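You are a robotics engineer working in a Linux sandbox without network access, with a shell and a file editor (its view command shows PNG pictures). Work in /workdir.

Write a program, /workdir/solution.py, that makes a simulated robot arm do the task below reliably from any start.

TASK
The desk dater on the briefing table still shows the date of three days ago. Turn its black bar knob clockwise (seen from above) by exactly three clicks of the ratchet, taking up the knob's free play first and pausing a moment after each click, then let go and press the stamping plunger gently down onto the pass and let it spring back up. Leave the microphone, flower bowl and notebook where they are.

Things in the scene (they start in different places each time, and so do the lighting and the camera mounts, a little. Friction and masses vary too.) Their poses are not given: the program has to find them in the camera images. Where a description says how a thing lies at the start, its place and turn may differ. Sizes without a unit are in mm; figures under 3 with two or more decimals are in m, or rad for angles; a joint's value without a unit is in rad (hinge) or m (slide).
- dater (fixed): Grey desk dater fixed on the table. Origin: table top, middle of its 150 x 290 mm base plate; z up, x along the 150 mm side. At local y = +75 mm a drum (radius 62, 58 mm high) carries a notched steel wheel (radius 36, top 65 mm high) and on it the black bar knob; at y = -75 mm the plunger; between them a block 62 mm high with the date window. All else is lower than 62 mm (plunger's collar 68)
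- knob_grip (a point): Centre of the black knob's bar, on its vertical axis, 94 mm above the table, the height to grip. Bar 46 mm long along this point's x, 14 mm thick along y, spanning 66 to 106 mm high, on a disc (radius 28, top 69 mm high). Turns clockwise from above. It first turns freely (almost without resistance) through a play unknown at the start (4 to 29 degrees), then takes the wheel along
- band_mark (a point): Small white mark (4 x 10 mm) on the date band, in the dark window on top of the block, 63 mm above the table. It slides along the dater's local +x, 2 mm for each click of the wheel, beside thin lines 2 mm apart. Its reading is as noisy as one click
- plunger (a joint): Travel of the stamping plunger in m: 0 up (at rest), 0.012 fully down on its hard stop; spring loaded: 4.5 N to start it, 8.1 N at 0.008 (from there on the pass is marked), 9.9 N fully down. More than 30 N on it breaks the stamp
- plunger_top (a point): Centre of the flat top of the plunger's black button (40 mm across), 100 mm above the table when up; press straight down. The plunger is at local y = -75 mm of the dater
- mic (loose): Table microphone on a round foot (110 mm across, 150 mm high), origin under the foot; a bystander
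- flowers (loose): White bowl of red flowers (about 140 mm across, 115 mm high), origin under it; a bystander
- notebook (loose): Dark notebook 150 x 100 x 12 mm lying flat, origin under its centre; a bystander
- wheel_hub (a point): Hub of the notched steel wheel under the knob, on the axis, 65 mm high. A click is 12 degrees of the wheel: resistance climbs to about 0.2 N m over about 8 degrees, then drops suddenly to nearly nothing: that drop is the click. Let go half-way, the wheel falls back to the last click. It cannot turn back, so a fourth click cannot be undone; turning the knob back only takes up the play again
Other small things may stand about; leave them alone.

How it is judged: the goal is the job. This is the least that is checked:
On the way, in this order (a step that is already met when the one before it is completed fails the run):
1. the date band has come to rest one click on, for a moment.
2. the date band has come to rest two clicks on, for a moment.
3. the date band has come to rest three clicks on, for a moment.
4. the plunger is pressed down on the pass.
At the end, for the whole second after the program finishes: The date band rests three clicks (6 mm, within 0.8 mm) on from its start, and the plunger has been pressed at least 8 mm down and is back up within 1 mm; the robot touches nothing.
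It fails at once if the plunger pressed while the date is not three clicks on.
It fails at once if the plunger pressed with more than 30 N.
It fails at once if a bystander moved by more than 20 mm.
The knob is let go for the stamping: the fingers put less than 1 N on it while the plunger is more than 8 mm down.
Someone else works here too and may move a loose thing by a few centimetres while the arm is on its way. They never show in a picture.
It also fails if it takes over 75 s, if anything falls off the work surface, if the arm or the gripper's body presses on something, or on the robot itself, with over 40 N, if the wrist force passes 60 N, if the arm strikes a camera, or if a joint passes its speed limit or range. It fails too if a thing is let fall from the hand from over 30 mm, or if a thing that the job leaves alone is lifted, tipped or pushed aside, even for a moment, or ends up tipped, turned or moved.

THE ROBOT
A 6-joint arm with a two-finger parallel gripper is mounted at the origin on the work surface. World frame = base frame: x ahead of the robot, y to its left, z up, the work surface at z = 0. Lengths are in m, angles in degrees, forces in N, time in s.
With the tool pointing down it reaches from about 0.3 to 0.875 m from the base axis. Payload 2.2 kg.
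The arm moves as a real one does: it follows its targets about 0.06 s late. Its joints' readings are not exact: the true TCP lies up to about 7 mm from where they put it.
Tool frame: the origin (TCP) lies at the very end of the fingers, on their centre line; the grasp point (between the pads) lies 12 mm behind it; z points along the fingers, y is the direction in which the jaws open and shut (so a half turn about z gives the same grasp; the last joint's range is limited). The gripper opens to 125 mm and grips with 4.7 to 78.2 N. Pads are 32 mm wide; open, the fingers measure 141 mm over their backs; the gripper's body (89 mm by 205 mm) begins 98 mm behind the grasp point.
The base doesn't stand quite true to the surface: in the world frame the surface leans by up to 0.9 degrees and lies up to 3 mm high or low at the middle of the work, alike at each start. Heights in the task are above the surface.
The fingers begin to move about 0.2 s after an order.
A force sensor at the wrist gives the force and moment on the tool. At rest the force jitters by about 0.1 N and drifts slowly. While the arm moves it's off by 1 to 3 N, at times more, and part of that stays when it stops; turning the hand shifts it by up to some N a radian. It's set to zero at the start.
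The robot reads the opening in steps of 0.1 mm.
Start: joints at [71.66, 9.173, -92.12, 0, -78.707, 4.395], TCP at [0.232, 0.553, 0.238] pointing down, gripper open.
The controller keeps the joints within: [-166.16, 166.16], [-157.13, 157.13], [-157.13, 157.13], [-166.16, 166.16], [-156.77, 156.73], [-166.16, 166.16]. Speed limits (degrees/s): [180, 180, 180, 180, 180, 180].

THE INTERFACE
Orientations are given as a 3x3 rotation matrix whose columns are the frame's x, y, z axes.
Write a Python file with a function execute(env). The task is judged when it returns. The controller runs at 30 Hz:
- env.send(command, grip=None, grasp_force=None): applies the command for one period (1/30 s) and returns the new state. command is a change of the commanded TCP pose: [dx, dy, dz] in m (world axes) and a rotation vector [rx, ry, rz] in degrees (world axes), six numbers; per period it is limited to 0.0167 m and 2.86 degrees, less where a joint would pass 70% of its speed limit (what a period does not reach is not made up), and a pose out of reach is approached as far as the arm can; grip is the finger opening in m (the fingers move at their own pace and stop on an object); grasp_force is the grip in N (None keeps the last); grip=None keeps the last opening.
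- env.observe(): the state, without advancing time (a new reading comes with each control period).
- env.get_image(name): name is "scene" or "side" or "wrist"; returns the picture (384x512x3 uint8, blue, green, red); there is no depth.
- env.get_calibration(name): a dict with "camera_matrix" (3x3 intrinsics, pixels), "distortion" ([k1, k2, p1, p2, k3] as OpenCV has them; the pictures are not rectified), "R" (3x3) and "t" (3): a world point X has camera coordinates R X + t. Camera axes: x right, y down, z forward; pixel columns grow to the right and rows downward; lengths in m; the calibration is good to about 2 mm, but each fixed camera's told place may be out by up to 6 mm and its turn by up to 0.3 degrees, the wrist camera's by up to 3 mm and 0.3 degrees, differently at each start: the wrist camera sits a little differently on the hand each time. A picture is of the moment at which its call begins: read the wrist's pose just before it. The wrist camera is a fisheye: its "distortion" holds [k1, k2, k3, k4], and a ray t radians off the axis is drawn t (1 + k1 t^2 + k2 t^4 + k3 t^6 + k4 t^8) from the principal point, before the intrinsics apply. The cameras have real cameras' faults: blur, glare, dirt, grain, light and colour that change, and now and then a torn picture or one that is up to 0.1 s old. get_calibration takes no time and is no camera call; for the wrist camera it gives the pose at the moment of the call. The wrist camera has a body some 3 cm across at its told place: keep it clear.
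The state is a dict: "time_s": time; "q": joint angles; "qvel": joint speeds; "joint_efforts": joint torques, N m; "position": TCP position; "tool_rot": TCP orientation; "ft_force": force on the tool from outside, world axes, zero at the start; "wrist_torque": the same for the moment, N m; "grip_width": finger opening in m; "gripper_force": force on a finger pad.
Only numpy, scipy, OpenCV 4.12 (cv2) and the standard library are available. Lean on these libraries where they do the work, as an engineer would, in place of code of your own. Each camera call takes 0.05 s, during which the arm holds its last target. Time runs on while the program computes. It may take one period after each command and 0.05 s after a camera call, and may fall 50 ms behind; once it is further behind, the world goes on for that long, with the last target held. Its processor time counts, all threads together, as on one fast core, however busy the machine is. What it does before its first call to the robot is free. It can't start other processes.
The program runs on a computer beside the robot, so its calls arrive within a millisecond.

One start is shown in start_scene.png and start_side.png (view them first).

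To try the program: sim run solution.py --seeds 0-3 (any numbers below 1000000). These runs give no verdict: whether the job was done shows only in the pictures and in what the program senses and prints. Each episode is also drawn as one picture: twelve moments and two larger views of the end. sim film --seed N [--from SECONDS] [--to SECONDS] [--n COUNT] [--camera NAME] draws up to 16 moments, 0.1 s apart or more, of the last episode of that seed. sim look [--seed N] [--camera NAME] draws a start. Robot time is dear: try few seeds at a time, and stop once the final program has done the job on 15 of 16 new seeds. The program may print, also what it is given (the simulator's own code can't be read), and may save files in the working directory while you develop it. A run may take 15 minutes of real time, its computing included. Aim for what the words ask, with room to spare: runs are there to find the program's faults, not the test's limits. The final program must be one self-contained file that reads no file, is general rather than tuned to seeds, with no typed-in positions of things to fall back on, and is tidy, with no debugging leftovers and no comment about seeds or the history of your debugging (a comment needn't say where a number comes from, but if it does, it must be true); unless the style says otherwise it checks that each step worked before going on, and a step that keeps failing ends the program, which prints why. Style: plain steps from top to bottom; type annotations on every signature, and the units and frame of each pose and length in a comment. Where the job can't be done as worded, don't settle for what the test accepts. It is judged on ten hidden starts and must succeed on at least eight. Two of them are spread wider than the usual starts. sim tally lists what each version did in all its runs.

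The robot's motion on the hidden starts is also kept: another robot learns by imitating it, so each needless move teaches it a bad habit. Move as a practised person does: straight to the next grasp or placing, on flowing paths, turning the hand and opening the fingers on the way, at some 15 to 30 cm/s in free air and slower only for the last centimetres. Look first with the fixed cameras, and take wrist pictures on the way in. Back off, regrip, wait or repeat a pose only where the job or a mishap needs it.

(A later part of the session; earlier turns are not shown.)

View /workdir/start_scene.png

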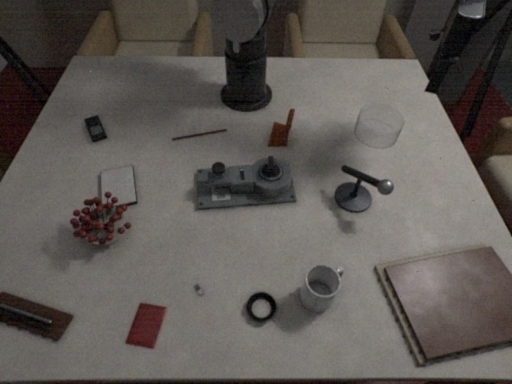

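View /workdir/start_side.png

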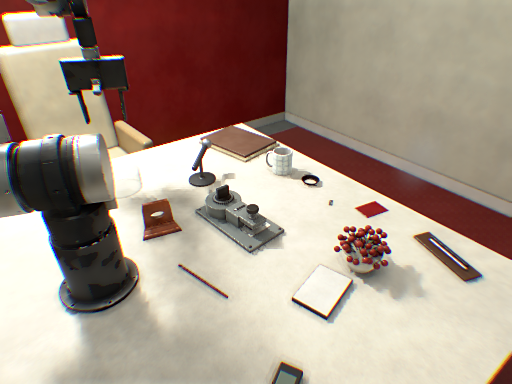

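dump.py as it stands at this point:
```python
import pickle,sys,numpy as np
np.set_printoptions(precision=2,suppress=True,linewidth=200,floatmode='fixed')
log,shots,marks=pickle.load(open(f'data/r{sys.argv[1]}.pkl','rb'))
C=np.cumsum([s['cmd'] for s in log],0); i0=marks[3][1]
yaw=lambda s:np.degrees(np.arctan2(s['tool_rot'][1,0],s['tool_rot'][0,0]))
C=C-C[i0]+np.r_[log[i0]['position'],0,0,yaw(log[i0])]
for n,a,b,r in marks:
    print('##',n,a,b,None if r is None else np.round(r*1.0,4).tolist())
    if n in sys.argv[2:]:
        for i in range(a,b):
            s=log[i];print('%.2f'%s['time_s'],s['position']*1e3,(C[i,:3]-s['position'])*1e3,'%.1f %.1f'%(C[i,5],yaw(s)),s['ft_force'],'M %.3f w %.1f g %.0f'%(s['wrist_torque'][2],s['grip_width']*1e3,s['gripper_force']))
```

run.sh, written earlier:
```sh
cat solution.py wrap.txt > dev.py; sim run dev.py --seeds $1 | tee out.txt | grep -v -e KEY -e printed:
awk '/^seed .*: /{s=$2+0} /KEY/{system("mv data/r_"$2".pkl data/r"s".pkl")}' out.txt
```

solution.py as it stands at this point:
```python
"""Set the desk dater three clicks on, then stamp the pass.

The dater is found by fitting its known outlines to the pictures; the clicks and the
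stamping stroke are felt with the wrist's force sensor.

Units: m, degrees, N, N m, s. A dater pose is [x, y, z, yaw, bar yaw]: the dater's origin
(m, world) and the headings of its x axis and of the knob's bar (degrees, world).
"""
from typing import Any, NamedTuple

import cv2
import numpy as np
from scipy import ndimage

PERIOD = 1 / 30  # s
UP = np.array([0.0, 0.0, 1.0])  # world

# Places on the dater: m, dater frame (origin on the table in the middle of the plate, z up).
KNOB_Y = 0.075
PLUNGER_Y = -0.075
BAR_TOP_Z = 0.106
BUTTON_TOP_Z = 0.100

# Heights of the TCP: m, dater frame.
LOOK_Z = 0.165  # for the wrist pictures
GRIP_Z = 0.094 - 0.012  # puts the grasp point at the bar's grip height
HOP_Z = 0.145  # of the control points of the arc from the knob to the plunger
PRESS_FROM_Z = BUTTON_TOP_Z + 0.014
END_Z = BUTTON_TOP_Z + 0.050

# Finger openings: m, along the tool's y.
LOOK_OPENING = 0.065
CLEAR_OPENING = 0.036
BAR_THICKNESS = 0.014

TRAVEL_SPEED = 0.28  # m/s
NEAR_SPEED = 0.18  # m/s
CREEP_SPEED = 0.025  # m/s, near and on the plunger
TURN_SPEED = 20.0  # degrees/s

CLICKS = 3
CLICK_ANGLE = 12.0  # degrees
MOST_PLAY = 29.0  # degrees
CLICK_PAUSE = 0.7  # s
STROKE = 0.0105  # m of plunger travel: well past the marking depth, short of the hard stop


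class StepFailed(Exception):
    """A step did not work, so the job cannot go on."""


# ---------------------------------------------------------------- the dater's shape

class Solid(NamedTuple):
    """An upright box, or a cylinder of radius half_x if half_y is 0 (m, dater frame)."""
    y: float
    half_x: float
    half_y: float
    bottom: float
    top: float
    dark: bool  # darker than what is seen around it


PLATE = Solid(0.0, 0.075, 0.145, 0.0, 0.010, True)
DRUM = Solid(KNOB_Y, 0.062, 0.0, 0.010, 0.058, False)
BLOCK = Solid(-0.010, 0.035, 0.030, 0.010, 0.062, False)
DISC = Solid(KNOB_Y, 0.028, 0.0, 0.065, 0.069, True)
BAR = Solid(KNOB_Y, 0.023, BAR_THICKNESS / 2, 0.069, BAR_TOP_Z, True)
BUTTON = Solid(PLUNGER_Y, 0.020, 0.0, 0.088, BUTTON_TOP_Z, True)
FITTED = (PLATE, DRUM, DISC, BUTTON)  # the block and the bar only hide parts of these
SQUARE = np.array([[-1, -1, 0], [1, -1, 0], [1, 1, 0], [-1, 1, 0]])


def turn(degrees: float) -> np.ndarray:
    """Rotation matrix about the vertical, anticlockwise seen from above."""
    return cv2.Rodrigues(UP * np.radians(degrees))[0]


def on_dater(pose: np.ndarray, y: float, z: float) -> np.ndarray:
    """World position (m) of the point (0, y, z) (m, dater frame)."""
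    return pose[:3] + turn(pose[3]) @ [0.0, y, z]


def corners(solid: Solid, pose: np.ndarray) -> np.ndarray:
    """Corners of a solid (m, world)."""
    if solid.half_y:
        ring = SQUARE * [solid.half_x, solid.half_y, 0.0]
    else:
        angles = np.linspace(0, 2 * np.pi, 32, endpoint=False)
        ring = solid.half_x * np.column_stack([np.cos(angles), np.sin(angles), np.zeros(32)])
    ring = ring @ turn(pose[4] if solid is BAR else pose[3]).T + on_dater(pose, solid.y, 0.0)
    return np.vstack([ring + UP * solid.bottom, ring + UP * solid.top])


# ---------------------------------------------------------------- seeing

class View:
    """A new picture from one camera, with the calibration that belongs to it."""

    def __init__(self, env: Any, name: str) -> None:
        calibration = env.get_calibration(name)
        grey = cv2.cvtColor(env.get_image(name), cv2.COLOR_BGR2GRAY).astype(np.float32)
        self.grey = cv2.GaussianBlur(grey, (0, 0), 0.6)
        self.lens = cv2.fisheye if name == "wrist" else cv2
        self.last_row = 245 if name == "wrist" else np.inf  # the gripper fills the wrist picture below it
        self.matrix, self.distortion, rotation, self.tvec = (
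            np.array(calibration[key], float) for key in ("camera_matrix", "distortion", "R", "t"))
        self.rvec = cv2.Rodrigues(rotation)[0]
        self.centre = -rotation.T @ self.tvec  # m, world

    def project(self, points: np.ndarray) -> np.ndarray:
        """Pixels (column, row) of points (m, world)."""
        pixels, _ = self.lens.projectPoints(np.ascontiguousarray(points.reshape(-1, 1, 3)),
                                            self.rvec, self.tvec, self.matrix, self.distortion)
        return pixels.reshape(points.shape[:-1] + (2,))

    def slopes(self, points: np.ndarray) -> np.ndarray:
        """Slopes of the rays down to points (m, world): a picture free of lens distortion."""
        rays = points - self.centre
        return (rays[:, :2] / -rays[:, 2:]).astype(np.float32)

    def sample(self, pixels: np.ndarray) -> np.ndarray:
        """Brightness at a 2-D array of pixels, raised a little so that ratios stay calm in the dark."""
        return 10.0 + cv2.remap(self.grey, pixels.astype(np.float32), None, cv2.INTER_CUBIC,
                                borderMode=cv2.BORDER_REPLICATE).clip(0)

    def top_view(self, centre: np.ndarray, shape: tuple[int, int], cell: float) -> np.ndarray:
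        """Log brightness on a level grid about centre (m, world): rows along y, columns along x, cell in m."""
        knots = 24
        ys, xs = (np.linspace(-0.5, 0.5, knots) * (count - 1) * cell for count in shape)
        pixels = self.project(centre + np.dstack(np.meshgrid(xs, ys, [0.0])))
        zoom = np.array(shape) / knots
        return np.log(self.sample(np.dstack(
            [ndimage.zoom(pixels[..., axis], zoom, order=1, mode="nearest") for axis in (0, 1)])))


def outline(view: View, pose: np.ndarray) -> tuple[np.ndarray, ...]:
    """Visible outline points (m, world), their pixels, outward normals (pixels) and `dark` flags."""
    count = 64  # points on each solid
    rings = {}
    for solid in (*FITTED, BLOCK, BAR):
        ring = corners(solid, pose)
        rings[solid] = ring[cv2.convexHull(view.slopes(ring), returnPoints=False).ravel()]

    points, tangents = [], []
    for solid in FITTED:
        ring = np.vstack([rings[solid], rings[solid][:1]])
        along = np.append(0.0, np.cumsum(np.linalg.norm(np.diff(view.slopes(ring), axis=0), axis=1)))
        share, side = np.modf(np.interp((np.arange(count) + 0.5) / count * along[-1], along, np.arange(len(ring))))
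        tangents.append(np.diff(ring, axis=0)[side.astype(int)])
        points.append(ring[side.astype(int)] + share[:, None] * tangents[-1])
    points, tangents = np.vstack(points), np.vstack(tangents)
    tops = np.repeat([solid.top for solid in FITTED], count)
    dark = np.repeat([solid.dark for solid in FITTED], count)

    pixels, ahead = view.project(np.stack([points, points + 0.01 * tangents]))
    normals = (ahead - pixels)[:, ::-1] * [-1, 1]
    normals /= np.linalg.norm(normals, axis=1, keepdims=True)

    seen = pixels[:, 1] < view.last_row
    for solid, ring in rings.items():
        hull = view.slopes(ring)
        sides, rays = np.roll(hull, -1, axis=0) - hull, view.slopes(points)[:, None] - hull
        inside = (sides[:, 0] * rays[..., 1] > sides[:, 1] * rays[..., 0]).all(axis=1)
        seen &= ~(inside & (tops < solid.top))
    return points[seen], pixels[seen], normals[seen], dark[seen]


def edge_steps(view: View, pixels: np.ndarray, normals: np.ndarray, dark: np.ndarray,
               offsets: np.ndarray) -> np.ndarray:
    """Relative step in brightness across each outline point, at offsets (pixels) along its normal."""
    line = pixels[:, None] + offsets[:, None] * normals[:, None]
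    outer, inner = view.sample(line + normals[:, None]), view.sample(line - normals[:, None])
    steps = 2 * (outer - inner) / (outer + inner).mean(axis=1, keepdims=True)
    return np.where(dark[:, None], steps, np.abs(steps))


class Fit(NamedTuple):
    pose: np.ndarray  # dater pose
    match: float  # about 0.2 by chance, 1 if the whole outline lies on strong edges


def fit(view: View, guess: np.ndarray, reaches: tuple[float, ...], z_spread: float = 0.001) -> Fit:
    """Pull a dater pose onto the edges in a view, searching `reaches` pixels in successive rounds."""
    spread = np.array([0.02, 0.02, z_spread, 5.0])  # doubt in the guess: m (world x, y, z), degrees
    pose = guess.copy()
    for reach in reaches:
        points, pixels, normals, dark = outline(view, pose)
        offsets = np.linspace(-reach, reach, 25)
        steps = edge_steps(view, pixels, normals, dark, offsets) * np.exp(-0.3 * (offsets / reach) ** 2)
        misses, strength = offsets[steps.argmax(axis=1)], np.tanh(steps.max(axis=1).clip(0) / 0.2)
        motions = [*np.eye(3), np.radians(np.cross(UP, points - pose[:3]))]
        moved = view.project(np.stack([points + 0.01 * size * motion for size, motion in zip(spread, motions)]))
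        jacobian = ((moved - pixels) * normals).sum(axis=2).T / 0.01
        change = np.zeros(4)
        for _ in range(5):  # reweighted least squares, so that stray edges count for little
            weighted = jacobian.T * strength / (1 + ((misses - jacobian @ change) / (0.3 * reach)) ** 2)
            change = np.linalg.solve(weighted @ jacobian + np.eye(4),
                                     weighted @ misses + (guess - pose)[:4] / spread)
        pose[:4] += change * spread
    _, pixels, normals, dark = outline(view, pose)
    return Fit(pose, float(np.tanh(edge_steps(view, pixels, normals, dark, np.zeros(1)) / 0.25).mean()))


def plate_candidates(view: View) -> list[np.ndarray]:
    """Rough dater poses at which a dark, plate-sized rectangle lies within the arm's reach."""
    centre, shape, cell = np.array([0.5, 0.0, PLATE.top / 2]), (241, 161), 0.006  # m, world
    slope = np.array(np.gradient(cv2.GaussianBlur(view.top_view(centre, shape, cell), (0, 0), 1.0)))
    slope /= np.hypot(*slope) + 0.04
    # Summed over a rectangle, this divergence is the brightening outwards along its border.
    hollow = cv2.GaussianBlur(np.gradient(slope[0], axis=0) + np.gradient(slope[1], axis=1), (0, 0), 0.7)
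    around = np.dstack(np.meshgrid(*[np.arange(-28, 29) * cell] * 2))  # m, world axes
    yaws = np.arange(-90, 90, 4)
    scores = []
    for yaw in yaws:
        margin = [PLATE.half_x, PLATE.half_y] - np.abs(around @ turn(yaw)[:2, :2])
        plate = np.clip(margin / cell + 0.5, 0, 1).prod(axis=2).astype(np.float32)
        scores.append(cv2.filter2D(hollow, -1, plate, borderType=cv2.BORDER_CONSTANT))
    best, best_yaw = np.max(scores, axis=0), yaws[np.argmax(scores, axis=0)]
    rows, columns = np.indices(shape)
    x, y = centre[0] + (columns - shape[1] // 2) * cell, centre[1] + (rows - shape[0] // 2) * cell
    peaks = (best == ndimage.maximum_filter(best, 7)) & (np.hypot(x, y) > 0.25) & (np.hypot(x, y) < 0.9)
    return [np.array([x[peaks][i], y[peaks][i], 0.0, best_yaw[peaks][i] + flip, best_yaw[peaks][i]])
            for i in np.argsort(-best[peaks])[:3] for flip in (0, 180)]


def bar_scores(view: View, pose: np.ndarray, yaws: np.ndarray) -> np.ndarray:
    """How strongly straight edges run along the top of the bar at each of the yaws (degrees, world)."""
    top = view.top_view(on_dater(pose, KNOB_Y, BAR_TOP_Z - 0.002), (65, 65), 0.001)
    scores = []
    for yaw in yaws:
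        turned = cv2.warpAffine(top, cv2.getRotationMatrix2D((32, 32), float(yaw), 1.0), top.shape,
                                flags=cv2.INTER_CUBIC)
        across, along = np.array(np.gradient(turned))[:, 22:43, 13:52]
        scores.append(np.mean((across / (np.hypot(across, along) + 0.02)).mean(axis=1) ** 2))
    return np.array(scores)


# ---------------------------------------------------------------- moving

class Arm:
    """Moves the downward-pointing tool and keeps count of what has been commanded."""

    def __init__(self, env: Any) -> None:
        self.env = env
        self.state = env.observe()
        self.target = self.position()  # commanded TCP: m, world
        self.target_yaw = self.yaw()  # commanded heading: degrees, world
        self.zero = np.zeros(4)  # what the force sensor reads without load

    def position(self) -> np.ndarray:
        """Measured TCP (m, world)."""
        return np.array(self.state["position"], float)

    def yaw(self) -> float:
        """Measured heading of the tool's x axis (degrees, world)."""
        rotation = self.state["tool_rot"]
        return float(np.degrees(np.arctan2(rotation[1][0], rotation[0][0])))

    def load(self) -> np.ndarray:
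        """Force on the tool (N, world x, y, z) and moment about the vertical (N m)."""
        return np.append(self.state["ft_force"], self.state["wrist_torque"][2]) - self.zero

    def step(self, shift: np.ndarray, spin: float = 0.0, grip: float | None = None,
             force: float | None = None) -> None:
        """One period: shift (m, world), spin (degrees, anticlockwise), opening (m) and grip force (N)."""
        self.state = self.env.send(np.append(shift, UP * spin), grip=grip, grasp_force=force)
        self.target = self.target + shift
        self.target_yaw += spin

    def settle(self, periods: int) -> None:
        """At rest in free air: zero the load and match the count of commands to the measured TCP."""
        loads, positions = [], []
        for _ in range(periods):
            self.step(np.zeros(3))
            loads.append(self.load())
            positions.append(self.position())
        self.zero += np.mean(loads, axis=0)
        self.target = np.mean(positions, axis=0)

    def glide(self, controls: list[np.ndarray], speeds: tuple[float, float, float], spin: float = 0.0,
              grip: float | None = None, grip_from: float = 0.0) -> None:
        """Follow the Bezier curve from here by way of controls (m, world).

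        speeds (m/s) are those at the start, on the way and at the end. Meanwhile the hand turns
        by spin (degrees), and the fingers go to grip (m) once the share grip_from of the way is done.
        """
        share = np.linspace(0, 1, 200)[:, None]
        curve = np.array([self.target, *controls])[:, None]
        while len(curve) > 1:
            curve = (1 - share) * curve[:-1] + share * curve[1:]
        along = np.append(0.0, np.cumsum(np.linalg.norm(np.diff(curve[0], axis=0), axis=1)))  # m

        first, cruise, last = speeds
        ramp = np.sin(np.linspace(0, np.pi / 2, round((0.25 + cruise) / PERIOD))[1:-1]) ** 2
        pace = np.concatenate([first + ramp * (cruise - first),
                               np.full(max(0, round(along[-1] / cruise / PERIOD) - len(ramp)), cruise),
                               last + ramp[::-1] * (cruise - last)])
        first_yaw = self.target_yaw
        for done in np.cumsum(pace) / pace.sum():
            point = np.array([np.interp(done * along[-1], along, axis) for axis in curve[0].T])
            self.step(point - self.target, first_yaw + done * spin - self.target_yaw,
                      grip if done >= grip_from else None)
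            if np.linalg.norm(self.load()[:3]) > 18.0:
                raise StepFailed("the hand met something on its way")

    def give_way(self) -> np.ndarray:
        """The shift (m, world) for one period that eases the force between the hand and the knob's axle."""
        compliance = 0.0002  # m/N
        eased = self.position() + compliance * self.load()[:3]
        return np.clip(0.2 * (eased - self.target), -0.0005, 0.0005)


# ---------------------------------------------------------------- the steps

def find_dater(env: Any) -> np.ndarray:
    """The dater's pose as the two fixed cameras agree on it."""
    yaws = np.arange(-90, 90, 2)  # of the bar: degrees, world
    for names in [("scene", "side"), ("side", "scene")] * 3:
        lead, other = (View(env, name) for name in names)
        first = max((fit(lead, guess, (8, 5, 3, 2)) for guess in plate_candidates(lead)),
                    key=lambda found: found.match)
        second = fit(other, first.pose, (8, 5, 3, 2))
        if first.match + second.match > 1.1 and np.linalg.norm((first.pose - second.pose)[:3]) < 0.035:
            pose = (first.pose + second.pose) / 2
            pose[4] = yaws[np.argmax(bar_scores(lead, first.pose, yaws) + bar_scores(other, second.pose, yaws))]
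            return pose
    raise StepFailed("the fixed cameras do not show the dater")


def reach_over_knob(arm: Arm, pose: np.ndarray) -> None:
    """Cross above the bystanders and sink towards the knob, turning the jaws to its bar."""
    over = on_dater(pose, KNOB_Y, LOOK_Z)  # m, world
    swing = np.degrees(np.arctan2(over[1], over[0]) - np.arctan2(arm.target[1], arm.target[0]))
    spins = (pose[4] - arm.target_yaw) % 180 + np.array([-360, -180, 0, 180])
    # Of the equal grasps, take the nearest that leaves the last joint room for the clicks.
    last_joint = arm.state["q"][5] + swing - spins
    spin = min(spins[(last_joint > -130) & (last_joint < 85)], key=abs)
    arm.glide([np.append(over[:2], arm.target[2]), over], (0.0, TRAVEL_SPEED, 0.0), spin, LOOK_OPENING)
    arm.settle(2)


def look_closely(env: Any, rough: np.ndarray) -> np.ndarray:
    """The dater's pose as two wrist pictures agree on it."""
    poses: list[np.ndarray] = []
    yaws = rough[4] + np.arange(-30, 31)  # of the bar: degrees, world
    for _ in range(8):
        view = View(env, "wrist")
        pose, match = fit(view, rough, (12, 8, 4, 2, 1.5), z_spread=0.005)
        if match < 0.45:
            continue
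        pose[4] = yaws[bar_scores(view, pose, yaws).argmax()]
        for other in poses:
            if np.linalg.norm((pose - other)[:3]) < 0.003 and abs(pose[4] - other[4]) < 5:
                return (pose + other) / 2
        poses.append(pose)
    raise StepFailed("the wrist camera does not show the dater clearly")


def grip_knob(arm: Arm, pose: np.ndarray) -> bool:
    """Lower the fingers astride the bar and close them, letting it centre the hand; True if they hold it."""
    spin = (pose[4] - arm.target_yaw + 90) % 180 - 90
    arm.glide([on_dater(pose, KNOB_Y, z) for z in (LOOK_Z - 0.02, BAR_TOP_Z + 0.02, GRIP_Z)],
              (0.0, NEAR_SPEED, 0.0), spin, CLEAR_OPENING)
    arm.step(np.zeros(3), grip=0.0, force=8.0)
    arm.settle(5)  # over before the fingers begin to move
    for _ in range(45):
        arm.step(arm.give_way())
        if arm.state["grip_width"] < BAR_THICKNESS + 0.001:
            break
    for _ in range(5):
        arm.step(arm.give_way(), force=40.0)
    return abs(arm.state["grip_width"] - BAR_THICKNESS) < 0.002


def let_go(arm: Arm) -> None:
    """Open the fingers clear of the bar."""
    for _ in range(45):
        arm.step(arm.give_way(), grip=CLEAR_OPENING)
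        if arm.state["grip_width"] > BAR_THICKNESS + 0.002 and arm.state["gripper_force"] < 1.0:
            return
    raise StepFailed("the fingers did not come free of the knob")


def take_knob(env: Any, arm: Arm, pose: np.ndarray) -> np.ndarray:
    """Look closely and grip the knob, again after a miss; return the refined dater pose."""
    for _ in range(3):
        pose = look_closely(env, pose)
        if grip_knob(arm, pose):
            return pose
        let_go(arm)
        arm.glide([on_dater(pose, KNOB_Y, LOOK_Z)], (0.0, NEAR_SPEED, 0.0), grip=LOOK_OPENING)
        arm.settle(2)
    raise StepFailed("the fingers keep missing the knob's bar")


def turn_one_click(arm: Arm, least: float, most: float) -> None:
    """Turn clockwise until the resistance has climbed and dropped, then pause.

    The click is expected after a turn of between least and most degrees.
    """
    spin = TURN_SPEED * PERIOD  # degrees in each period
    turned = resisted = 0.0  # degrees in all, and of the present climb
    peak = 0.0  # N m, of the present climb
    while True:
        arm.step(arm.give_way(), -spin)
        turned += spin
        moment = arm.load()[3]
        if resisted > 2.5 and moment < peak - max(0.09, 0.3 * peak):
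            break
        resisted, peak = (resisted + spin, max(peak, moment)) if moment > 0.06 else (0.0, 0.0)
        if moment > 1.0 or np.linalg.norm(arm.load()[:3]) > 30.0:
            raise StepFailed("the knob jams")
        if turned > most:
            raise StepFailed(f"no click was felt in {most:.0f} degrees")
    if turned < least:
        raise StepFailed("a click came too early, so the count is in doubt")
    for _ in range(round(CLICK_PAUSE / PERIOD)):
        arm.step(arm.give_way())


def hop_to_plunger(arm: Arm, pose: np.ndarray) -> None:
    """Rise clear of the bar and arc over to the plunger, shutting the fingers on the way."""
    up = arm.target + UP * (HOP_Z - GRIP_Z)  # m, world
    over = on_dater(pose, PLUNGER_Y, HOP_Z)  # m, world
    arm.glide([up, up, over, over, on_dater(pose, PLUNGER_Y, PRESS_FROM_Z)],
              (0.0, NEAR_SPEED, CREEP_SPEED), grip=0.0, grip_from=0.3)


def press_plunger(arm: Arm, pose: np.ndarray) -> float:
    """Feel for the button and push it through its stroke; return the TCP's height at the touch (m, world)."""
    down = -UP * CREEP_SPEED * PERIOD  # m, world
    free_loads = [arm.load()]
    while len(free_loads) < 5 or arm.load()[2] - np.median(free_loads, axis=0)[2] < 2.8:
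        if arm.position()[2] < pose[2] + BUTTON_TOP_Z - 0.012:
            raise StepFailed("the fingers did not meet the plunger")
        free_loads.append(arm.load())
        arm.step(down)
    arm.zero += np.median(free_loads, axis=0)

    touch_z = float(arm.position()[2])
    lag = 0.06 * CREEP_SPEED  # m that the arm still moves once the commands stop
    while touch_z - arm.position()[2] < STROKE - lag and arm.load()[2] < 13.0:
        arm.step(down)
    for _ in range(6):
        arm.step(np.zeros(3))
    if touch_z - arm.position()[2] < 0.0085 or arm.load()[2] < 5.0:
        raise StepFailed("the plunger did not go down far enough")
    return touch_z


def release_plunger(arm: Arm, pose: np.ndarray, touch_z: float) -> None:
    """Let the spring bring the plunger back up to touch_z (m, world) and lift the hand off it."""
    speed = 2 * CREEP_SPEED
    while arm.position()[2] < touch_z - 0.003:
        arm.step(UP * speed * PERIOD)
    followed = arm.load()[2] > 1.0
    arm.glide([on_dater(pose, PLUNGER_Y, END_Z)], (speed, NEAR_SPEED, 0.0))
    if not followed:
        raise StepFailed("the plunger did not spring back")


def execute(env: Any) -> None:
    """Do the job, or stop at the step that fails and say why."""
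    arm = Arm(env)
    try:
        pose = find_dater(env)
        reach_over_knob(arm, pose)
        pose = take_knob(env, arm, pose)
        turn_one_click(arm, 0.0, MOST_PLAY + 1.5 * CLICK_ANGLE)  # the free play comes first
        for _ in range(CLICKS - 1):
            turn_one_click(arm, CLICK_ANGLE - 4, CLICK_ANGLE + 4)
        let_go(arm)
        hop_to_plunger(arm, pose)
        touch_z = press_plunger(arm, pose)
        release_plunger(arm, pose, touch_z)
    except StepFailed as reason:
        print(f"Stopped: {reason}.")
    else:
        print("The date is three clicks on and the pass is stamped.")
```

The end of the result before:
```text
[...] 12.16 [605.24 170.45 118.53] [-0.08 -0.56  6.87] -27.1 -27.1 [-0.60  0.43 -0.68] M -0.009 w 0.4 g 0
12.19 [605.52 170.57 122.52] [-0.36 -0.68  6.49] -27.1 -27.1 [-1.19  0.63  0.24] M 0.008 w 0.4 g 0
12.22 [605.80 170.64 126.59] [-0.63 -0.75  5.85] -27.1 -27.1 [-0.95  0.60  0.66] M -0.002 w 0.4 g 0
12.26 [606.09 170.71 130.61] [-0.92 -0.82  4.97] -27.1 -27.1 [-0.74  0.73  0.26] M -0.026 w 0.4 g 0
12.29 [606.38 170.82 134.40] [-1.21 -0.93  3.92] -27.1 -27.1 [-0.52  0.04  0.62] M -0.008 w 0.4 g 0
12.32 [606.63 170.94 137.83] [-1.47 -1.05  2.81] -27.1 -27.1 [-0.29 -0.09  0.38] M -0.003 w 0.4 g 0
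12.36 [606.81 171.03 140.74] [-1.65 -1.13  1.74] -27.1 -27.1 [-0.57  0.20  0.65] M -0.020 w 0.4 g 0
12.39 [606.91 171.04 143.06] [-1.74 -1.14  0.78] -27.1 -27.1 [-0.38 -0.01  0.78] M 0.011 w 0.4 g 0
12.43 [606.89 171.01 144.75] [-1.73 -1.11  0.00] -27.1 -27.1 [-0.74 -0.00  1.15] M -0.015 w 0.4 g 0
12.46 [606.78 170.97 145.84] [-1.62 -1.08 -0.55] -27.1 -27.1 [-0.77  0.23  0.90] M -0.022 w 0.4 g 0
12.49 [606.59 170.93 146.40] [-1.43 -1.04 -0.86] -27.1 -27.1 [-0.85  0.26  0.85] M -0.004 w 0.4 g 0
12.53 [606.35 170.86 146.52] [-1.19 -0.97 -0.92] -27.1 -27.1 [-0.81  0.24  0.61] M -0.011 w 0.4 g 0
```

```bash
cd /workdir; cat > edit.py <<'E'
s=open('solution.py').read()
def between(a,b,new):
    global s
    i=s.index(a);j=s.index(b,i);s=s[:i]+new+s[j:]
between("    spins = (pose[4]","    arm.glide([np.append(over",'''    # Of the two equal grasps, take the one that leaves the last joint room for the clicks (degrees).
    unturned = arm.state["q"][5] + swing
    last_joint = (unturned + arm.target_yaw - pose[4] + 90) % 180 - 90
    spin = unturned - last_joint
''')
between("def turn_one_click","def hop_to_plunger",'''def pause_on_knob(arm: Arm) -> float:
    """Rest a moment with the knob in hand; return the moment (N m) with which it still resists."""
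    moments = []
    for _ in range(round(CLICK_PAUSE / PERIOD)):
        arm.step(arm.give_way())
        moments.append(arm.load()[3])
    return float(np.median(moments))


def turn_one_click(arm: Arm, least: float, most: float) -> None:
    """Turn clockwise until the resistance has climbed, dropped and stayed down through a pause.

    The click is expected after a turn of between least and most degrees.
    """
    spin = TURN_SPEED * PERIOD  # degrees in each period
    turned = resisted = 0.0  # degrees in all, and of the present climb
    peak = 0.0  # N m, of the present climb
    while turned < most:
        arm.step(arm.give_way(), -spin)
        turned += spin
        moment, dropped = arm.load()[3], peak - max(0.09, 0.3 * peak)  # N m
        if resisted > 2.5 and moment < dropped and pause_on_knob(arm) < dropped:
            if turned < least:
                raise StepFailed("a click came too early, so the count is in doubt")
            return
        if moment > 1.0 or np.linalg.norm(arm.load()[:3]) > 30.0:
            raise StepFailed("the knob jams")
        resisted, peak = (resisted + spin, max(peak, moment)) if moment > 0.06 else (0.0, 0.0)
    raise StepFailed(f"no click was felt in {most:.0f} degrees")


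''')
between("def press_plunger","def execute",'''def press_plunger(arm: Arm, pose: np.ndarray) -> float:
    """Feel for the button and push it through its stroke; return the TCP's height at the touch (m, world)."""
    down = -UP * CREEP_SPEED * PERIOD  # m, world
    free_loads = []
    for _ in range(6):
        arm.step(down)
        free_loads.append(arm.load())
    arm.zero += np.median(free_loads, axis=0)

    touch_z = float(arm.position()[2])
    lag = 0.06 * CREEP_SPEED  # m that the arm still moves once the commands stop
    while touch_z - arm.position()[2] < STROKE - lag and arm.load()[2] < 12.0:
        if arm.target[2] < pose[2] + BUTTON_TOP_Z - STROKE - 0.012:
            raise StepFailed("the fingers did not meet the plunger")
        arm.step(down)
        if arm.load()[2] < 2.5:  # not on the button yet
            touch_z = float(arm.position()[2] + down[2] / 2)
    for _ in range(6):
        arm.step(np.zeros(3))
    if touch_z - arm.position()[2] < 0.0085 or arm.load()[2] < 5.0:
        raise StepFailed("the plunger did not go down far enough")
    return touch_z


def release_plunger(arm: Arm, pose: np.ndarray, touch_z: float) -> None:
    """Let the spring bring the plunger back up to touch_z (m, world) and lift the hand off it."""
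    speed = 2 * CREEP_SPEED
    for _ in range(15):
        arm.step(UP * speed * PERIOD)
        if arm.position()[2] > touch_z - 0.003:
            break
    followed = arm.load()[2] > 1.0
    arm.glide([on_dater(pose, PLUNGER_Y, END_Z)], (speed, NEAR_SPEED, 0.0))
    if not followed:
        raise StepFailed("the plunger did not spring back")


''')
open('solution.py','w').write(s)
E
python3 edit.py; bash run.sh 100-105 | grep -v drawn; python3 rep.py {100..105}
```

View /workdir/pics/band.png

```text
seed 100: ran (14.42 s, 0.16 s of it while the program computed)
  peaks (forces smoothed over 0.04 s; joint_speed as a share of its limit): {'wrist_N': 8.93, 'joint_speed': 0.23}
    The date is three clicks on and the pass is stamped.
seed 101: ran (14.25 s, 0.15 s of it while the program computed)
  peaks (forces smoothed over 0.04 s; joint_speed as a share of its limit): {'wrist_N': 8.88, 'joint_speed': 0.24}
    The date is three clicks on and the pass is stamped.
seed 102: ran (14.67 s, 0.14 s of it while the program computed)
  peaks (forces smoothed over 0.04 s; joint_speed as a share of its limit): {'wrist_N': 8.98, 'joint_speed': 0.25}
    The date is three clicks on and the pass is stamped.
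seed 103: ran (15.27 s, 0.15 s of it while the program computed)
  peaks (forces smoothed over 0.04 s; joint_speed as a share of its limit): {'wrist_N': 8.9, 'joint_speed': 0.23}
    The date is three clicks on and the pass is stamped.
seed 104: ran (14.51 s, 0.14 s of it while the program computed)
  peaks (forces smoothed over 0.04 s; joint_speed as a share of its limit): {'wrist_N': 8.89, 'joint_speed': 0.25}
    The date is three clicks on and the pass is stamped.
seed 105: ran (14.86 s, 0.12 s of it while the program computed)
  peaks (forces smoothed over 0.04 s; joint_speed as a share of its limit): {'wrist_N': 8.97, 'joint_speed': 0.27}
    The date is three clicks on and the pass is stamped.
6 run
100 pose [553.7 -19.3  -2.5 -12.9 -48.0] d [-0.1  4.3 -2.4  1.2  0.0] shots 4 match [0.73, 0.89, 0.67] q6 92
   turns [24.7 12.0 12.0] peak [0.49, 0.48, 0.48] rest [-0.01, -0.01, -0.01] Fgrip 10.3 Fturn 4.3 off [ 1.5  1.2 -0.4] gripT 41
   side drift 1.7 touch 1.3 stroke 11.2 F 8.4 xy [ 0.3 -0.0]
101 pose [483.3 -84.7  -1.3  14.2 -30.0] d [-4.6  1.9 -1.1  0.4  2.0] shots 4 match [0.8, 0.9, 0.74] q6 63
   turns [21.4 11.2 12.6] peak [0.48, 0.49, 0.5] rest [0.02, 0.02, 0.03] Fgrip 2.4 Fturn 2.5 off [ 1.2  1.0 -0.4] gripT 41
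   side drift 1.4 touch 0.4 stroke 11.3 F 8.8 xy [ 0.4 -0.2]
102 pose [541.0 -87.3  -4.9 -10.8 -49.0] d [ 0.7  4.6 -4.3  0.5  1.0] shots 4 match [0.82, 0.82, 0.64] q6 89
   turns [29.4 11.3 12.0] peak [0.54, 0.52, 0.53] rest [0.01, 0.0, 0.0] Fgrip 9.1 Fturn 4.4 off [-0.8  0.2 -0.6] gripT 42
   side drift 2.3 touch 3.9 stroke 11.3 F 8.7 xy [ 0.3 -0.0]
103 pose [611.6 -83.9  -1.5   6.2  17.0] d [-2.4 -3.5 -1.3  0.8  1.0] shots 5 match [0.73, 0.87, 0.76] q6 33
   turns [35.9 12.6 12.0] peak [0.51, 0.51, 0.51] rest [-0.02, -0.01, -0.01] Fgrip 7.6 Fturn 2.8 off [ 0.1  2.0 -0.7] gripT 41
   side drift 1.5 touch 1.3 stroke 11.1 F 8.5 xy [ 0.4 -0.1]
104 pose [627.7 -62.4  -1.5  -8.8 -42.0] d [-1.1  1.5 -1.1  1.1  2.0] shots 4 match [0.79, 0.82, 0.81] q6 80
   turns [22.7 11.9 11.9] peak [0.51, 0.5, 0.5] rest [0.0, 0.01, 0.01] Fgrip 10.4 Fturn 3.1 off [ 0.9  0.9 -0.3] gripT 41
   side drift 1.9 touch 1.2 stroke 11.1 F 8.4 xy [ 0.3 -0.1]
105 pose [631.1  69.9  -1.7  -9.1 -40.5] d [ 0.0  3.2 -1.9  1.1 11.5] shots 4 match [0.79, 0.53, 0.8] q6 104
   turns [35.3 11.9 12.0] peak [0.54, 0.55, 0.55] rest [0.02, 0.02, 0.02] Fgrip 10.2 Fturn 2.5 off [2.0 3.1 0.6] gripT 41
   side drift 1.9 touch 0.3 stroke 11.1 F 8.4 xy [ 0.2 -0.0]
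```

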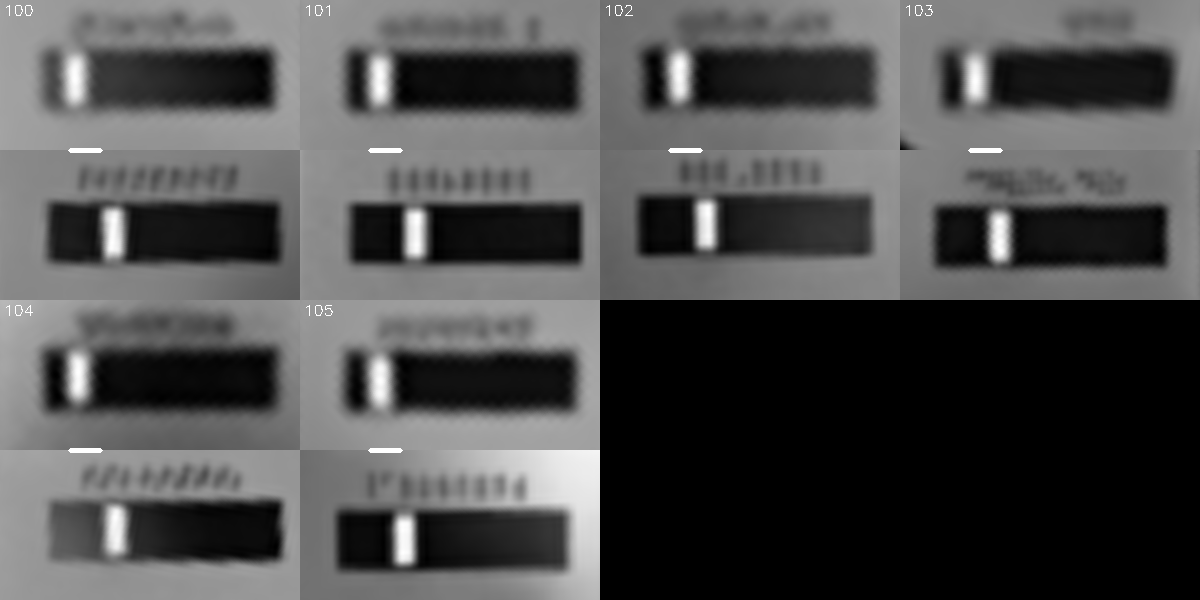

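```bash
cd /workdir; cat > edit.py <<'E'
s=open('solution.py').read()
i=s.index("def find_dater");j=s.index("def reach_over_knob")
s=s[:i]+'''def find_dater(env: Any) -> np.ndarray:
    """The dater's pose, from those of the two fixed cameras that show it clearly."""
    yaws = np.arange(-90, 90, 2)  # of the bar: degrees, world
    reaches = (8, 5, 3, 2)  # pixels
    for names in [("scene", "side"), ("side", "scene")] * 3:
        lead, other = (View(env, name) for name in names)
        first = max((fit(lead, guess, reaches) for guess in plate_candidates(lead)), key=lambda found: found.match)
        second = fit(other, first.pose, (12, *reaches))
        if max(first.match, second.match) > 0.62:
            clear = [(view, found.pose) for view, found in ((lead, first), (other, second)) if found.match > 0.55]
            pose = np.mean([seen for _, seen in clear], axis=0)
            pose[4] = yaws[np.argmax(sum(bar_scores(view, seen, yaws) for view, seen in clear))]
            return pose
    raise StepFailed("the fixed cameras do not show the dater")


'''+s[j:]
s=s.replace("np.arange(-30, 31)","np.arange(-40, 41)")
open('solution.py','w').write(s)
E
python3 edit.py
cat > st.py <<'E'
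import pickle,glob
from solution import *
np.set_printoptions(precision=2,suppress=True,linewidth=200)
rng=np.random.default_rng(0)
class E:
    def __init__(s,d,bad=None,noise=0): s.d=d;s.bad=bad;s.noise=noise;s.n=0
    def get_calibration(s,n): return s.d[n][1]
    def get_image(s,n):
        s.n+=1;im=s.d[n][0].astype(float)
        if n==s.bad: im[130:300,140:370]=im[130:300,140:370].mean()
        if s.noise: im=cv2.GaussianBlur(im,(0,0),.8)*.8+15+rng.normal(0,s.noise,im.shape)
        return im.clip(0,255).astype(np.uint8)
K=[1e3,1e3,1e3,1,1]
for f in sorted(glob.glob('data/s*.pkl'))+sorted(glob.glob('data/r1??.pkl')):
    x=pickle.load(open(f,'rb'))
    d={n:(x[n][0][0],x[n][1]) for n in ('scene','side')} if isinstance(x,dict) else {n:(im,c) for n,im,c in x[1][:3]}
    p=find_dater(E(d)); V=[View(E(d),n) for n in ('scene','side')]
    o=[]
    for e in (E(d,'scene'),E(d,'side'),E(d,None,5)):
        try: q=(find_dater(e)-p)*K;o.append('%.0fmm %.0f %.0f n%d'%(np.linalg.norm(q[:3]),q[3],q[4],e.n))
        except StepFailed: o.append('FAIL')
    print(f[5:-4],np.array([fit(v,p+[0,0,0,a,0],(12,8,5,3,2)).match for a in (0,180) for v in V]),o)
    if 'wrist' in d:
        w=look_closely(E(d),p);R=[]
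        for k in range(25):
            try: R.append(np.abs(look_closely(E(d,None,4),w+rng.uniform(-1,1,5)*[.015,.015,.005,2,25])-w)*K)
            except StepFailed: print('   wrist FAIL')
        print('    wrist max err',np.max(R,0))
E
OPENBLAS_NUM_THREADS=1 python3 st.py
```

```text
s0 [0.72 0.86 0.4  0.41] ['3mm -0 6 n4', '3mm 0 0 n2', '0mm 0 0 n2']
s1 [0.72 0.8  0.5  0.46] ['3mm -0 4 n4', '4mm 0 -10 n2', '1mm 0 0 n2']
s10 [0.74 0.87 0.4  0.5 ] ['3mm 0 -2 n4', '3mm -0 2 n2', '1mm 0 0 n2']
s11 [0.76 0.83 0.48 0.4 ] ['7mm 0 -4 n4', '8mm -0 4 n2', '1mm -0 -4 n2']
s2 [0.74 0.82 0.37 0.55] ['5mm -0 12 n4', '6mm 0 -10 n2', '1mm 0 -4 n2']
s3 [0.76 0.82 0.38 0.55] ['1mm -1 2 n4', '0mm 1 -14 n2', '0mm -0 4 n2']
s4 [0.68 0.82 0.46 0.45] ['3mm -0 0 n4', '3mm 0 0 n2', '1mm -0 2 n2']
s5 [0.77 0.77 0.36 0.49] ['6mm -0 4 n4', '6mm 0 -2 n2', '1mm 0 -2 n2']
s6 [0.69 0.92 0.44 0.5 ] ['5mm -0 -4 n4', '5mm 0 2 n2', '0mm 0 4 n2']
s7 [0.76 0.62 0.34 0.41] ['2mm 0 6 n4', '2mm -0 -2 n2', 'FAIL']
s8 [0.8  0.87 0.42 0.4 ] ['6mm -0 -8 n4', '5mm 0 2 n2', '1mm -0 0 n2']
s9 [0.74 0.87 0.43 0.49] ['2mm 0 8 n4', '2mm -0 -2 n2', '1mm -0 -2 n2']
r100 [0.73 0.88 0.44 0.46] ['2mm 0 -2 n4', '2mm -0 0 n2', '1mm 0 -2 n2']
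    wrist max err [0.18 0.08 0.86 0.14 4.39]
r101 [0.8  0.9  0.52 0.46] ['1mm 0 0 n4', '1mm -0 0 n2', '0mm -0 0 n2']
    wrist max err [0.16 0.17 0.73 0.17 3.14]
r102 [0.82 0.81 0.56 0.39] ['4mm -0 0 n4', '4mm 0 0 n2', '1mm 0 2 n2']
    wrist max err [0.24 0.25 0.93 0.09 3.46]
r103 [0.73 0.88 0.36 0.35] ['FAIL', '11mm -0 -6 n2', '10mm 0 16 n2']
    wrist max err [ 0.17  0.07  0.83  0.11 16.47]
r104 [0.79 0.81 0.44 0.47] ['3mm 0 -2 n4', '3mm -0 0 n2', '0mm 0 0 n2']
    wrist max err [0.12 0.13 0.71 0.07 2.3 ]
r105 [0.79 0.53 0.42 0.38] ['FAIL', '0mm 0 0 n2', '0mm 0 -2 n2']
    wrist max err [ 0.21  0.17  0.74  0.08 11.82]
```

```bash
cd /workdir; cat > v.py <<'E'
import pickle,cv2,numpy as np
o=[]
for s in (103,105):
    sh=pickle.load(open(f'data/r{s}.pkl','rb'))[1]
    o.append(np.hstack([x[1] for x in sh[:3]]+[cv2.resize(sh[3][1][160:256,200:328],None,fx=4,fy=4)]))
cv2.imwrite('pics/v.png',np.vstack(o))
E
python3 v.py
```

View /workdir/pics/v.png

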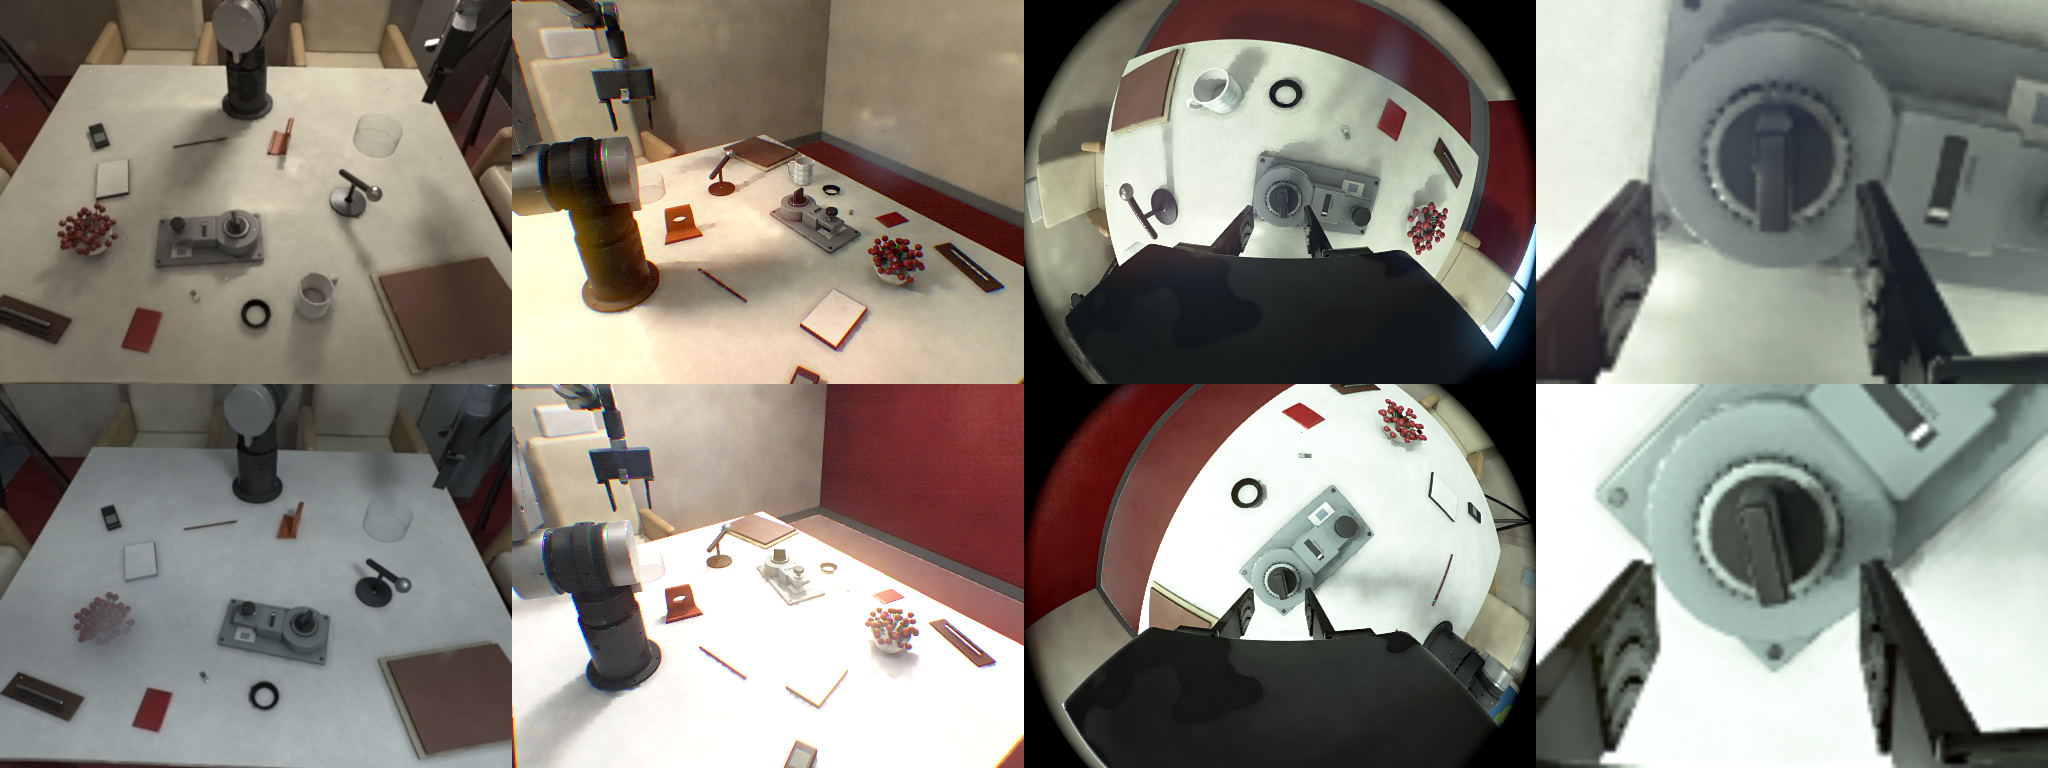

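```bash
cd /workdir; cat > edit.py <<'E'
s=open('solution.py').read()
def rep(a,b):
    global s
    assert a in s,a
    s=s.replace(a,b)
rep("np.zeros(1)) / 0.25).mean()))\n",'''np.zeros(1)) / 0.15).mean()))


def best_fit(view: View, guesses: list[np.ndarray]) -> Fit:
    """The best fit from several guessed dater poses; a weak one is tried again from poses around it."""
    reaches = (8, 5, 3, 2)  # pixels
    best = max((fit(view, guess, reaches) for guess in guesses), key=lambda found: found.match)
    if best.match < 0.75:
        nudges = np.diag([0.018, 0.018, 0.0, 10.0, 0.0])[[0, 1, 3]]  # m (world x, y) and degrees
        retried = [fit(view, best.pose + nudge, reaches) for nudge in (*nudges, *-nudges)]
        best = max([best, *retried], key=lambda found: found.match)
    return best
''')
rep('''    reaches = (8, 5, 3, 2)  # pixels
    for names''','    for names')
rep("max((fit(lead, guess, reaches) for guess in plate_candidates(lead)), key=lambda found: found.match)","best_fit(lead, plate_candidates(lead))")
rep("fit(other, first.pose, (12, *reaches))","best_fit(other, [first.pose])")
rep('''        if max(first.match, second.match) > 0.62:
            clear = [(view, found.pose) for view, found in ((lead, first), (other, second)) if found.match > 0.55]
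''','''        match = max(first.match, second.match)
        if match > 0.68:
            clear = [(view, found.pose) for view, found in ((lead, first), (other, second))
                     if found.match > 0.75 * match]
''')
rep("if match < 0.45:","if match < 0.55:")
rep("about 0.2 by chance, 1 if","1 if")
rep('''        arm.step(arm.give_way())
        if arm.state["grip_width"] < BAR''','''        moment = arm.load()[3]  # yielding to it keeps askew jaws from forcing the wheel round
        arm.step(arm.give_way(), float(np.clip(10.0 * (moment - np.clip(moment, -0.05, 0.05)), -1.0, 1.0)))
        if arm.state["grip_width"] < BAR''')
open('solution.py','w').write(s)
E
python3 edit.py; OPENBLAS_NUM_THREADS=1 python3 st.py
cp solution.py keep.py; sed -i 's/% 180 - 90$/&/; s/spin = (pose\[4\] - arm.target_yaw + 90) % 180 - 90/& - 24/' solution.py; bash run.sh 2; cp keep.py solution.py; python3 dump.py 2 grip_knob | tail -n 42; python3 rep.py 2
```

```text
s0 [0.85 0.93 0.5  0.5 ] ['3mm -0 6 n4', '3mm 0 0 n2', '0mm 0 0 n2']
s1 [0.86 0.87 0.59 0.52] ['3mm -0 4 n4', '4mm 0 -10 n2', '1mm 0 0 n2']
s10 [0.87 0.95 0.52 0.55] ['3mm 0 -2 n4', '3mm -0 2 n2', '1mm 0 -2 n2']
s11 [0.87 0.91 0.57 0.42] ['7mm 0 -4 n4', '7mm -0 4 n2', '1mm -0 -4 n2']
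s2 [0.87 0.89 0.47 0.61] ['6mm -0 12 n4', '6mm 0 -10 n2', '1mm 0 -4 n2']
s3 [0.88 0.89 0.48 0.6 ] ['1mm -1 2 n4', '0mm 1 -14 n2', '0mm -0 6 n2']
s4 [0.78 0.91 0.56 0.51] ['3mm -0 0 n4', '3mm 0 0 n2', '0mm -0 2 n2']
s5 [0.89 0.86 0.46 0.55] ['6mm -0 4 n4', '6mm 0 -2 n2', '1mm 0 -2 n2']
s6 [0.81 0.96 0.55 0.55] ['5mm -0 -4 n4', '5mm 0 2 n2', '1mm 0 4 n2']
s7 [0.87 0.71 0.44 0.45] ['2mm 0 6 n4', '2mm -0 -2 n2', '0mm 0 -4 n2']
s8 [0.91 0.93 0.51 0.47] ['6mm -0 -8 n4', '5mm 0 2 n2', '1mm -0 -4 n2']
s9 [0.86 0.93 0.54 0.54] ['2mm 0 8 n4', '2mm -0 -2 n2', '1mm -0 -4 n2']
r100 [0.87 0.96 0.57 0.54] ['2mm 0 -2 n4', '2mm -0 0 n2', '1mm 0 -2 n2']
    wrist max err [0.21 0.08 0.72 0.16 3.16]
r101 [0.89 0.95 0.61 0.51] ['1mm 0 0 n4', '1mm -0 0 n2', '0mm -0 0 n2']
    wrist max err [0.15 0.18 0.79 0.18 2.47]
r102 [0.93 0.91 0.69 0.43] ['4mm -0 0 n4', '4mm 0 0 n2', '0mm -0 0 n2']
    wrist max err [0.23 0.22 0.88 0.1  4.04]
r103 [0.87 0.93 0.47 0.49] ['FAIL', '11mm -0 -6 n2', '0mm 0 0 n2']
    wrist max err [ 0.25  0.11  1.03  0.11 16.33]
r104 [0.89 0.9  0.54 0.53] ['3mm 0 -2 n4', '3mm -0 0 n2', '0mm -0 -2 n2']
    wrist max err [0.14 0.14 0.7  0.07 2.36]
r105 [0.9  0.67 0.54 0.44] ['FAIL', '4mm 0 -6 n2', '4mm 1 -10 n2']
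    wrist max err [0.26 0.12 0.92 0.13 3.76]
seed 2: ran (14.02 s, 0.15 s of it while the program computed)
  peaks (forces smoothed over 0.04 s; joint_speed as a share of its limit): {'wrist_N': 8.89, 'joint_speed': 0.24}
    The date is three clicks on and the pass is stamped.
seed 2 drawn, picture: /workdir/pics/film_27_2.png
1 run
3.78 [645.11  99.55 101.95] [-0.02 -1.65 -9.48] -44.7 -43.0 [-0.96  0.45 -0.06] M -0.013 w 36.0 g 0
3.82 [644.80  99.48  96.40] [ 0.29 -1.58 -7.83] -45.4 -43.9 [-0.35  0.19 -0.31] M -0.009 w 36.0 g 0
3.85 [644.46  99.40  91.50] [ 0.62 -1.51 -6.01] -46.0 -44.7 [-0.66 -0.16 -0.12] M -0.004 w 36.0 g 0
3.88 [644.15  99.38  87.39] [ 0.93 -1.49 -4.19] -46.4 -45.4 [-0.63  0.34 -0.80] M -0.007 w 36.0 g 0
3.92 [643.94  99.36  84.20] [ 1.14 -1.47 -2.54] -46.7 -45.9 [-0.39  0.19 -1.03] M -0.005 w 36.0 g 0
3.95 [643.88  99.38  81.95] [ 1.21 -1.48 -1.20] -46.9 -46.3 [-0.18  0.05 -1.06] M -0.014 w 36.0 g 0
3.98 [644.01  99.38  80.62] [ 1.07 -1.49 -0.29] -46.9 -46.6 [-0.19  0.34 -1.17] M -0.007 w 36.0 g 0
4.02 [644.35  99.30  80.11] [ 0.73 -1.41  0.12] -47.0 -46.7 [-0.41  0.02 -1.09] M -0.016 w 36.0 g 0
4.05 [644.85  99.18  80.21] [ 0.24 -1.28  0.02] -47.0 -46.8 [ 0.15 -0.39 -0.55] M -0.015 w 36.0 g 0
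4.08 [645.31  99.06  80.59] [-0.22 -1.17 -0.36] -47.0 -46.9 [ 0.05 -0.45  0.25] M 0.001 w 36.0 g 0
4.12 [645.57  98.97  80.85] [-0.49 -1.08 -0.62] -47.0 -46.9 [-0.16 -0.27  0.83] M 0.010 w 36.0 g 0
4.15 [645.58  98.88  80.75] [-0.49 -0.99 -0.51] -47.0 -46.9 [-0.07  0.01  0.54] M -0.005 w 36.0 g 0
4.18 [645.25  98.69  80.43] [-0.16 -0.80 -0.19] -47.0 -46.9 [-0.74 -0.01  0.11] M 0.003 w 36.0 g 0
4.22 [645.00  98.50  80.20] [ 0.08 -0.61  0.03] -47.0 -46.9 [-0.71 -0.09 -0.35] M -0.015 w 36.0 g 0
4.25 [645.15  98.39  80.28] [-0.15 -0.56 -0.14] -47.0 -46.9 [-0.48 -0.16 -0.24] M -0.012 w 32.9 g 0
4.28 [645.48  98.36  80.55] [-0.51 -0.60 -0.47] -47.0 -46.9 [-0.06  0.02  0.34] M 0.010 w 26.6 g 0
4.32 [646.01  98.41  80.76] [-0.98 -0.71 -0.65] -47.0 -46.8 [ 0.91  0.59 -0.84] M 0.333 w 20.8 g 7
4.35 [646.01  98.37  80.66] [-0.78 -0.68 -0.53] -46.0 -46.8 [0.50 0.47 1.75] M 0.145 w 20.7 g 7
4.38 [646.11  98.30  80.71] [-0.75 -0.64 -0.49] -45.0 -46.3 [ 0.48  0.50 -0.28] M 0.169 w 20.4 g 7
4.42 [646.19  98.20  80.68] [-0.70 -0.57 -0.45] -44.0 -45.5 [0.63 0.36 0.52] M 0.184 w 19.9 g 7
4.45 [646.33  98.13  80.70] [-0.71 -0.55 -0.43] -43.0 -44.6 [1.24 0.74 0.30] M 0.174 w 19.3 g 7
4.48 [646.45  98.04  80.68] [-0.67 -0.50 -0.39] -42.0 -43.6 [0.98 0.51 1.02] M 0.180 w 18.8 g 7
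4.52 [646.59  97.95  80.69] [-0.68 -0.47 -0.36] -41.0 -42.7 [0.84 0.28 0.83] M 0.169 w 18.3 g 7
4.55 [646.73  97.86  80.69] [-0.69 -0.45 -0.33] -40.0 -41.7 [1.14 0.27 0.58] M 0.170 w 17.8 g 7
4.58 [646.87  97.78  80.69] [-0.68 -0.45 -0.32] -39.0 -40.7 [0.99 0.10 0.52] M 0.163 w 17.3 g 8
4.62 [647.00  97.69  80.69] [-0.67 -0.45 -0.31] -38.0 -39.7 [ 1.04 -0.31  0.95] M 0.168 w 16.7 g 8
4.65 [647.13  97.60  80.69] [-0.67 -0.46 -0.29] -37.0 -38.7 [ 0.91 -0.23  0.87] M 0.156 w 16.2 g 8
4.68 [647.26  97.52  80.68] [-0.67 -0.47 -0.27] -36.0 -37.7 [ 0.57 -0.15  1.14] M 0.163 w 15.7 g 8
4.72 [647.39  97.43  80.68] [-0.67 -0.48 -0.24] -35.0 -36.7 [ 0.86 -0.18  1.22] M 0.170 w 15.2 g 8
4.75 [647.51  97.35  80.68] [-0.66 -0.49 -0.22] -34.0 -35.7 [0.63 0.13 0.89] M 0.165 w 14.7 g 8
4.78 [647.53  97.25  80.68] [-0.57 -0.46 -0.22] -34.0 -34.8 [-0.09  0.73  0.93] M 0.122 w 13.9 g 40
4.82 [647.57  97.21  80.68] [-0.53 -0.48 -0.22] -34.0 -34.4 [-0.13  0.62  1.36] M 0.018 w 13.9 g 40
4.85 [647.57  97.22  80.67] [-0.47 -0.55 -0.19] -34.0 -34.2 [-0.50  0.59  1.67] M 0.029 w 13.9 g 40
4.88 [647.58  97.21  80.68] [-0.44 -0.59 -0.16] -34.0 -34.1 [-0.46  0.50  1.62] M 0.021 w 13.9 g 40
4.92 [647.58  97.21  80.68] [-0.42 -0.62 -0.14] -34.0 -34.1 [-0.55  0.71  1.72] M 0.019 w 13.9 g 40
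## turn_one_click 137 171 None
## turn_one_click 171 210 None
## turn_one_click 210 249 None
## let_go 249 256 None
## hop_to_plunger 256 301 None
## press_plunger 301 337 0.099
## release_plunger 337 368 None
2 pose [614.6  28.5  -1.5 -24.2 -23.0] d [-8.9 -4.8 -1.4  0.7  7.0] shots 4 match [0.87, 0.87, 0.85] q6 67
   turns [ 8.6 11.9 12.0] peak [0.44, 0.43, 0.43] rest [-0.0, -0.0, -0.0] Fgrip 1.9 Fturn 4.4 off [2.1 0.1 0.2] gripT 53
   side drift 3.9 touch 0.5 stroke 11.2 F 8.6 xy [ 0.2 -0.5]
```

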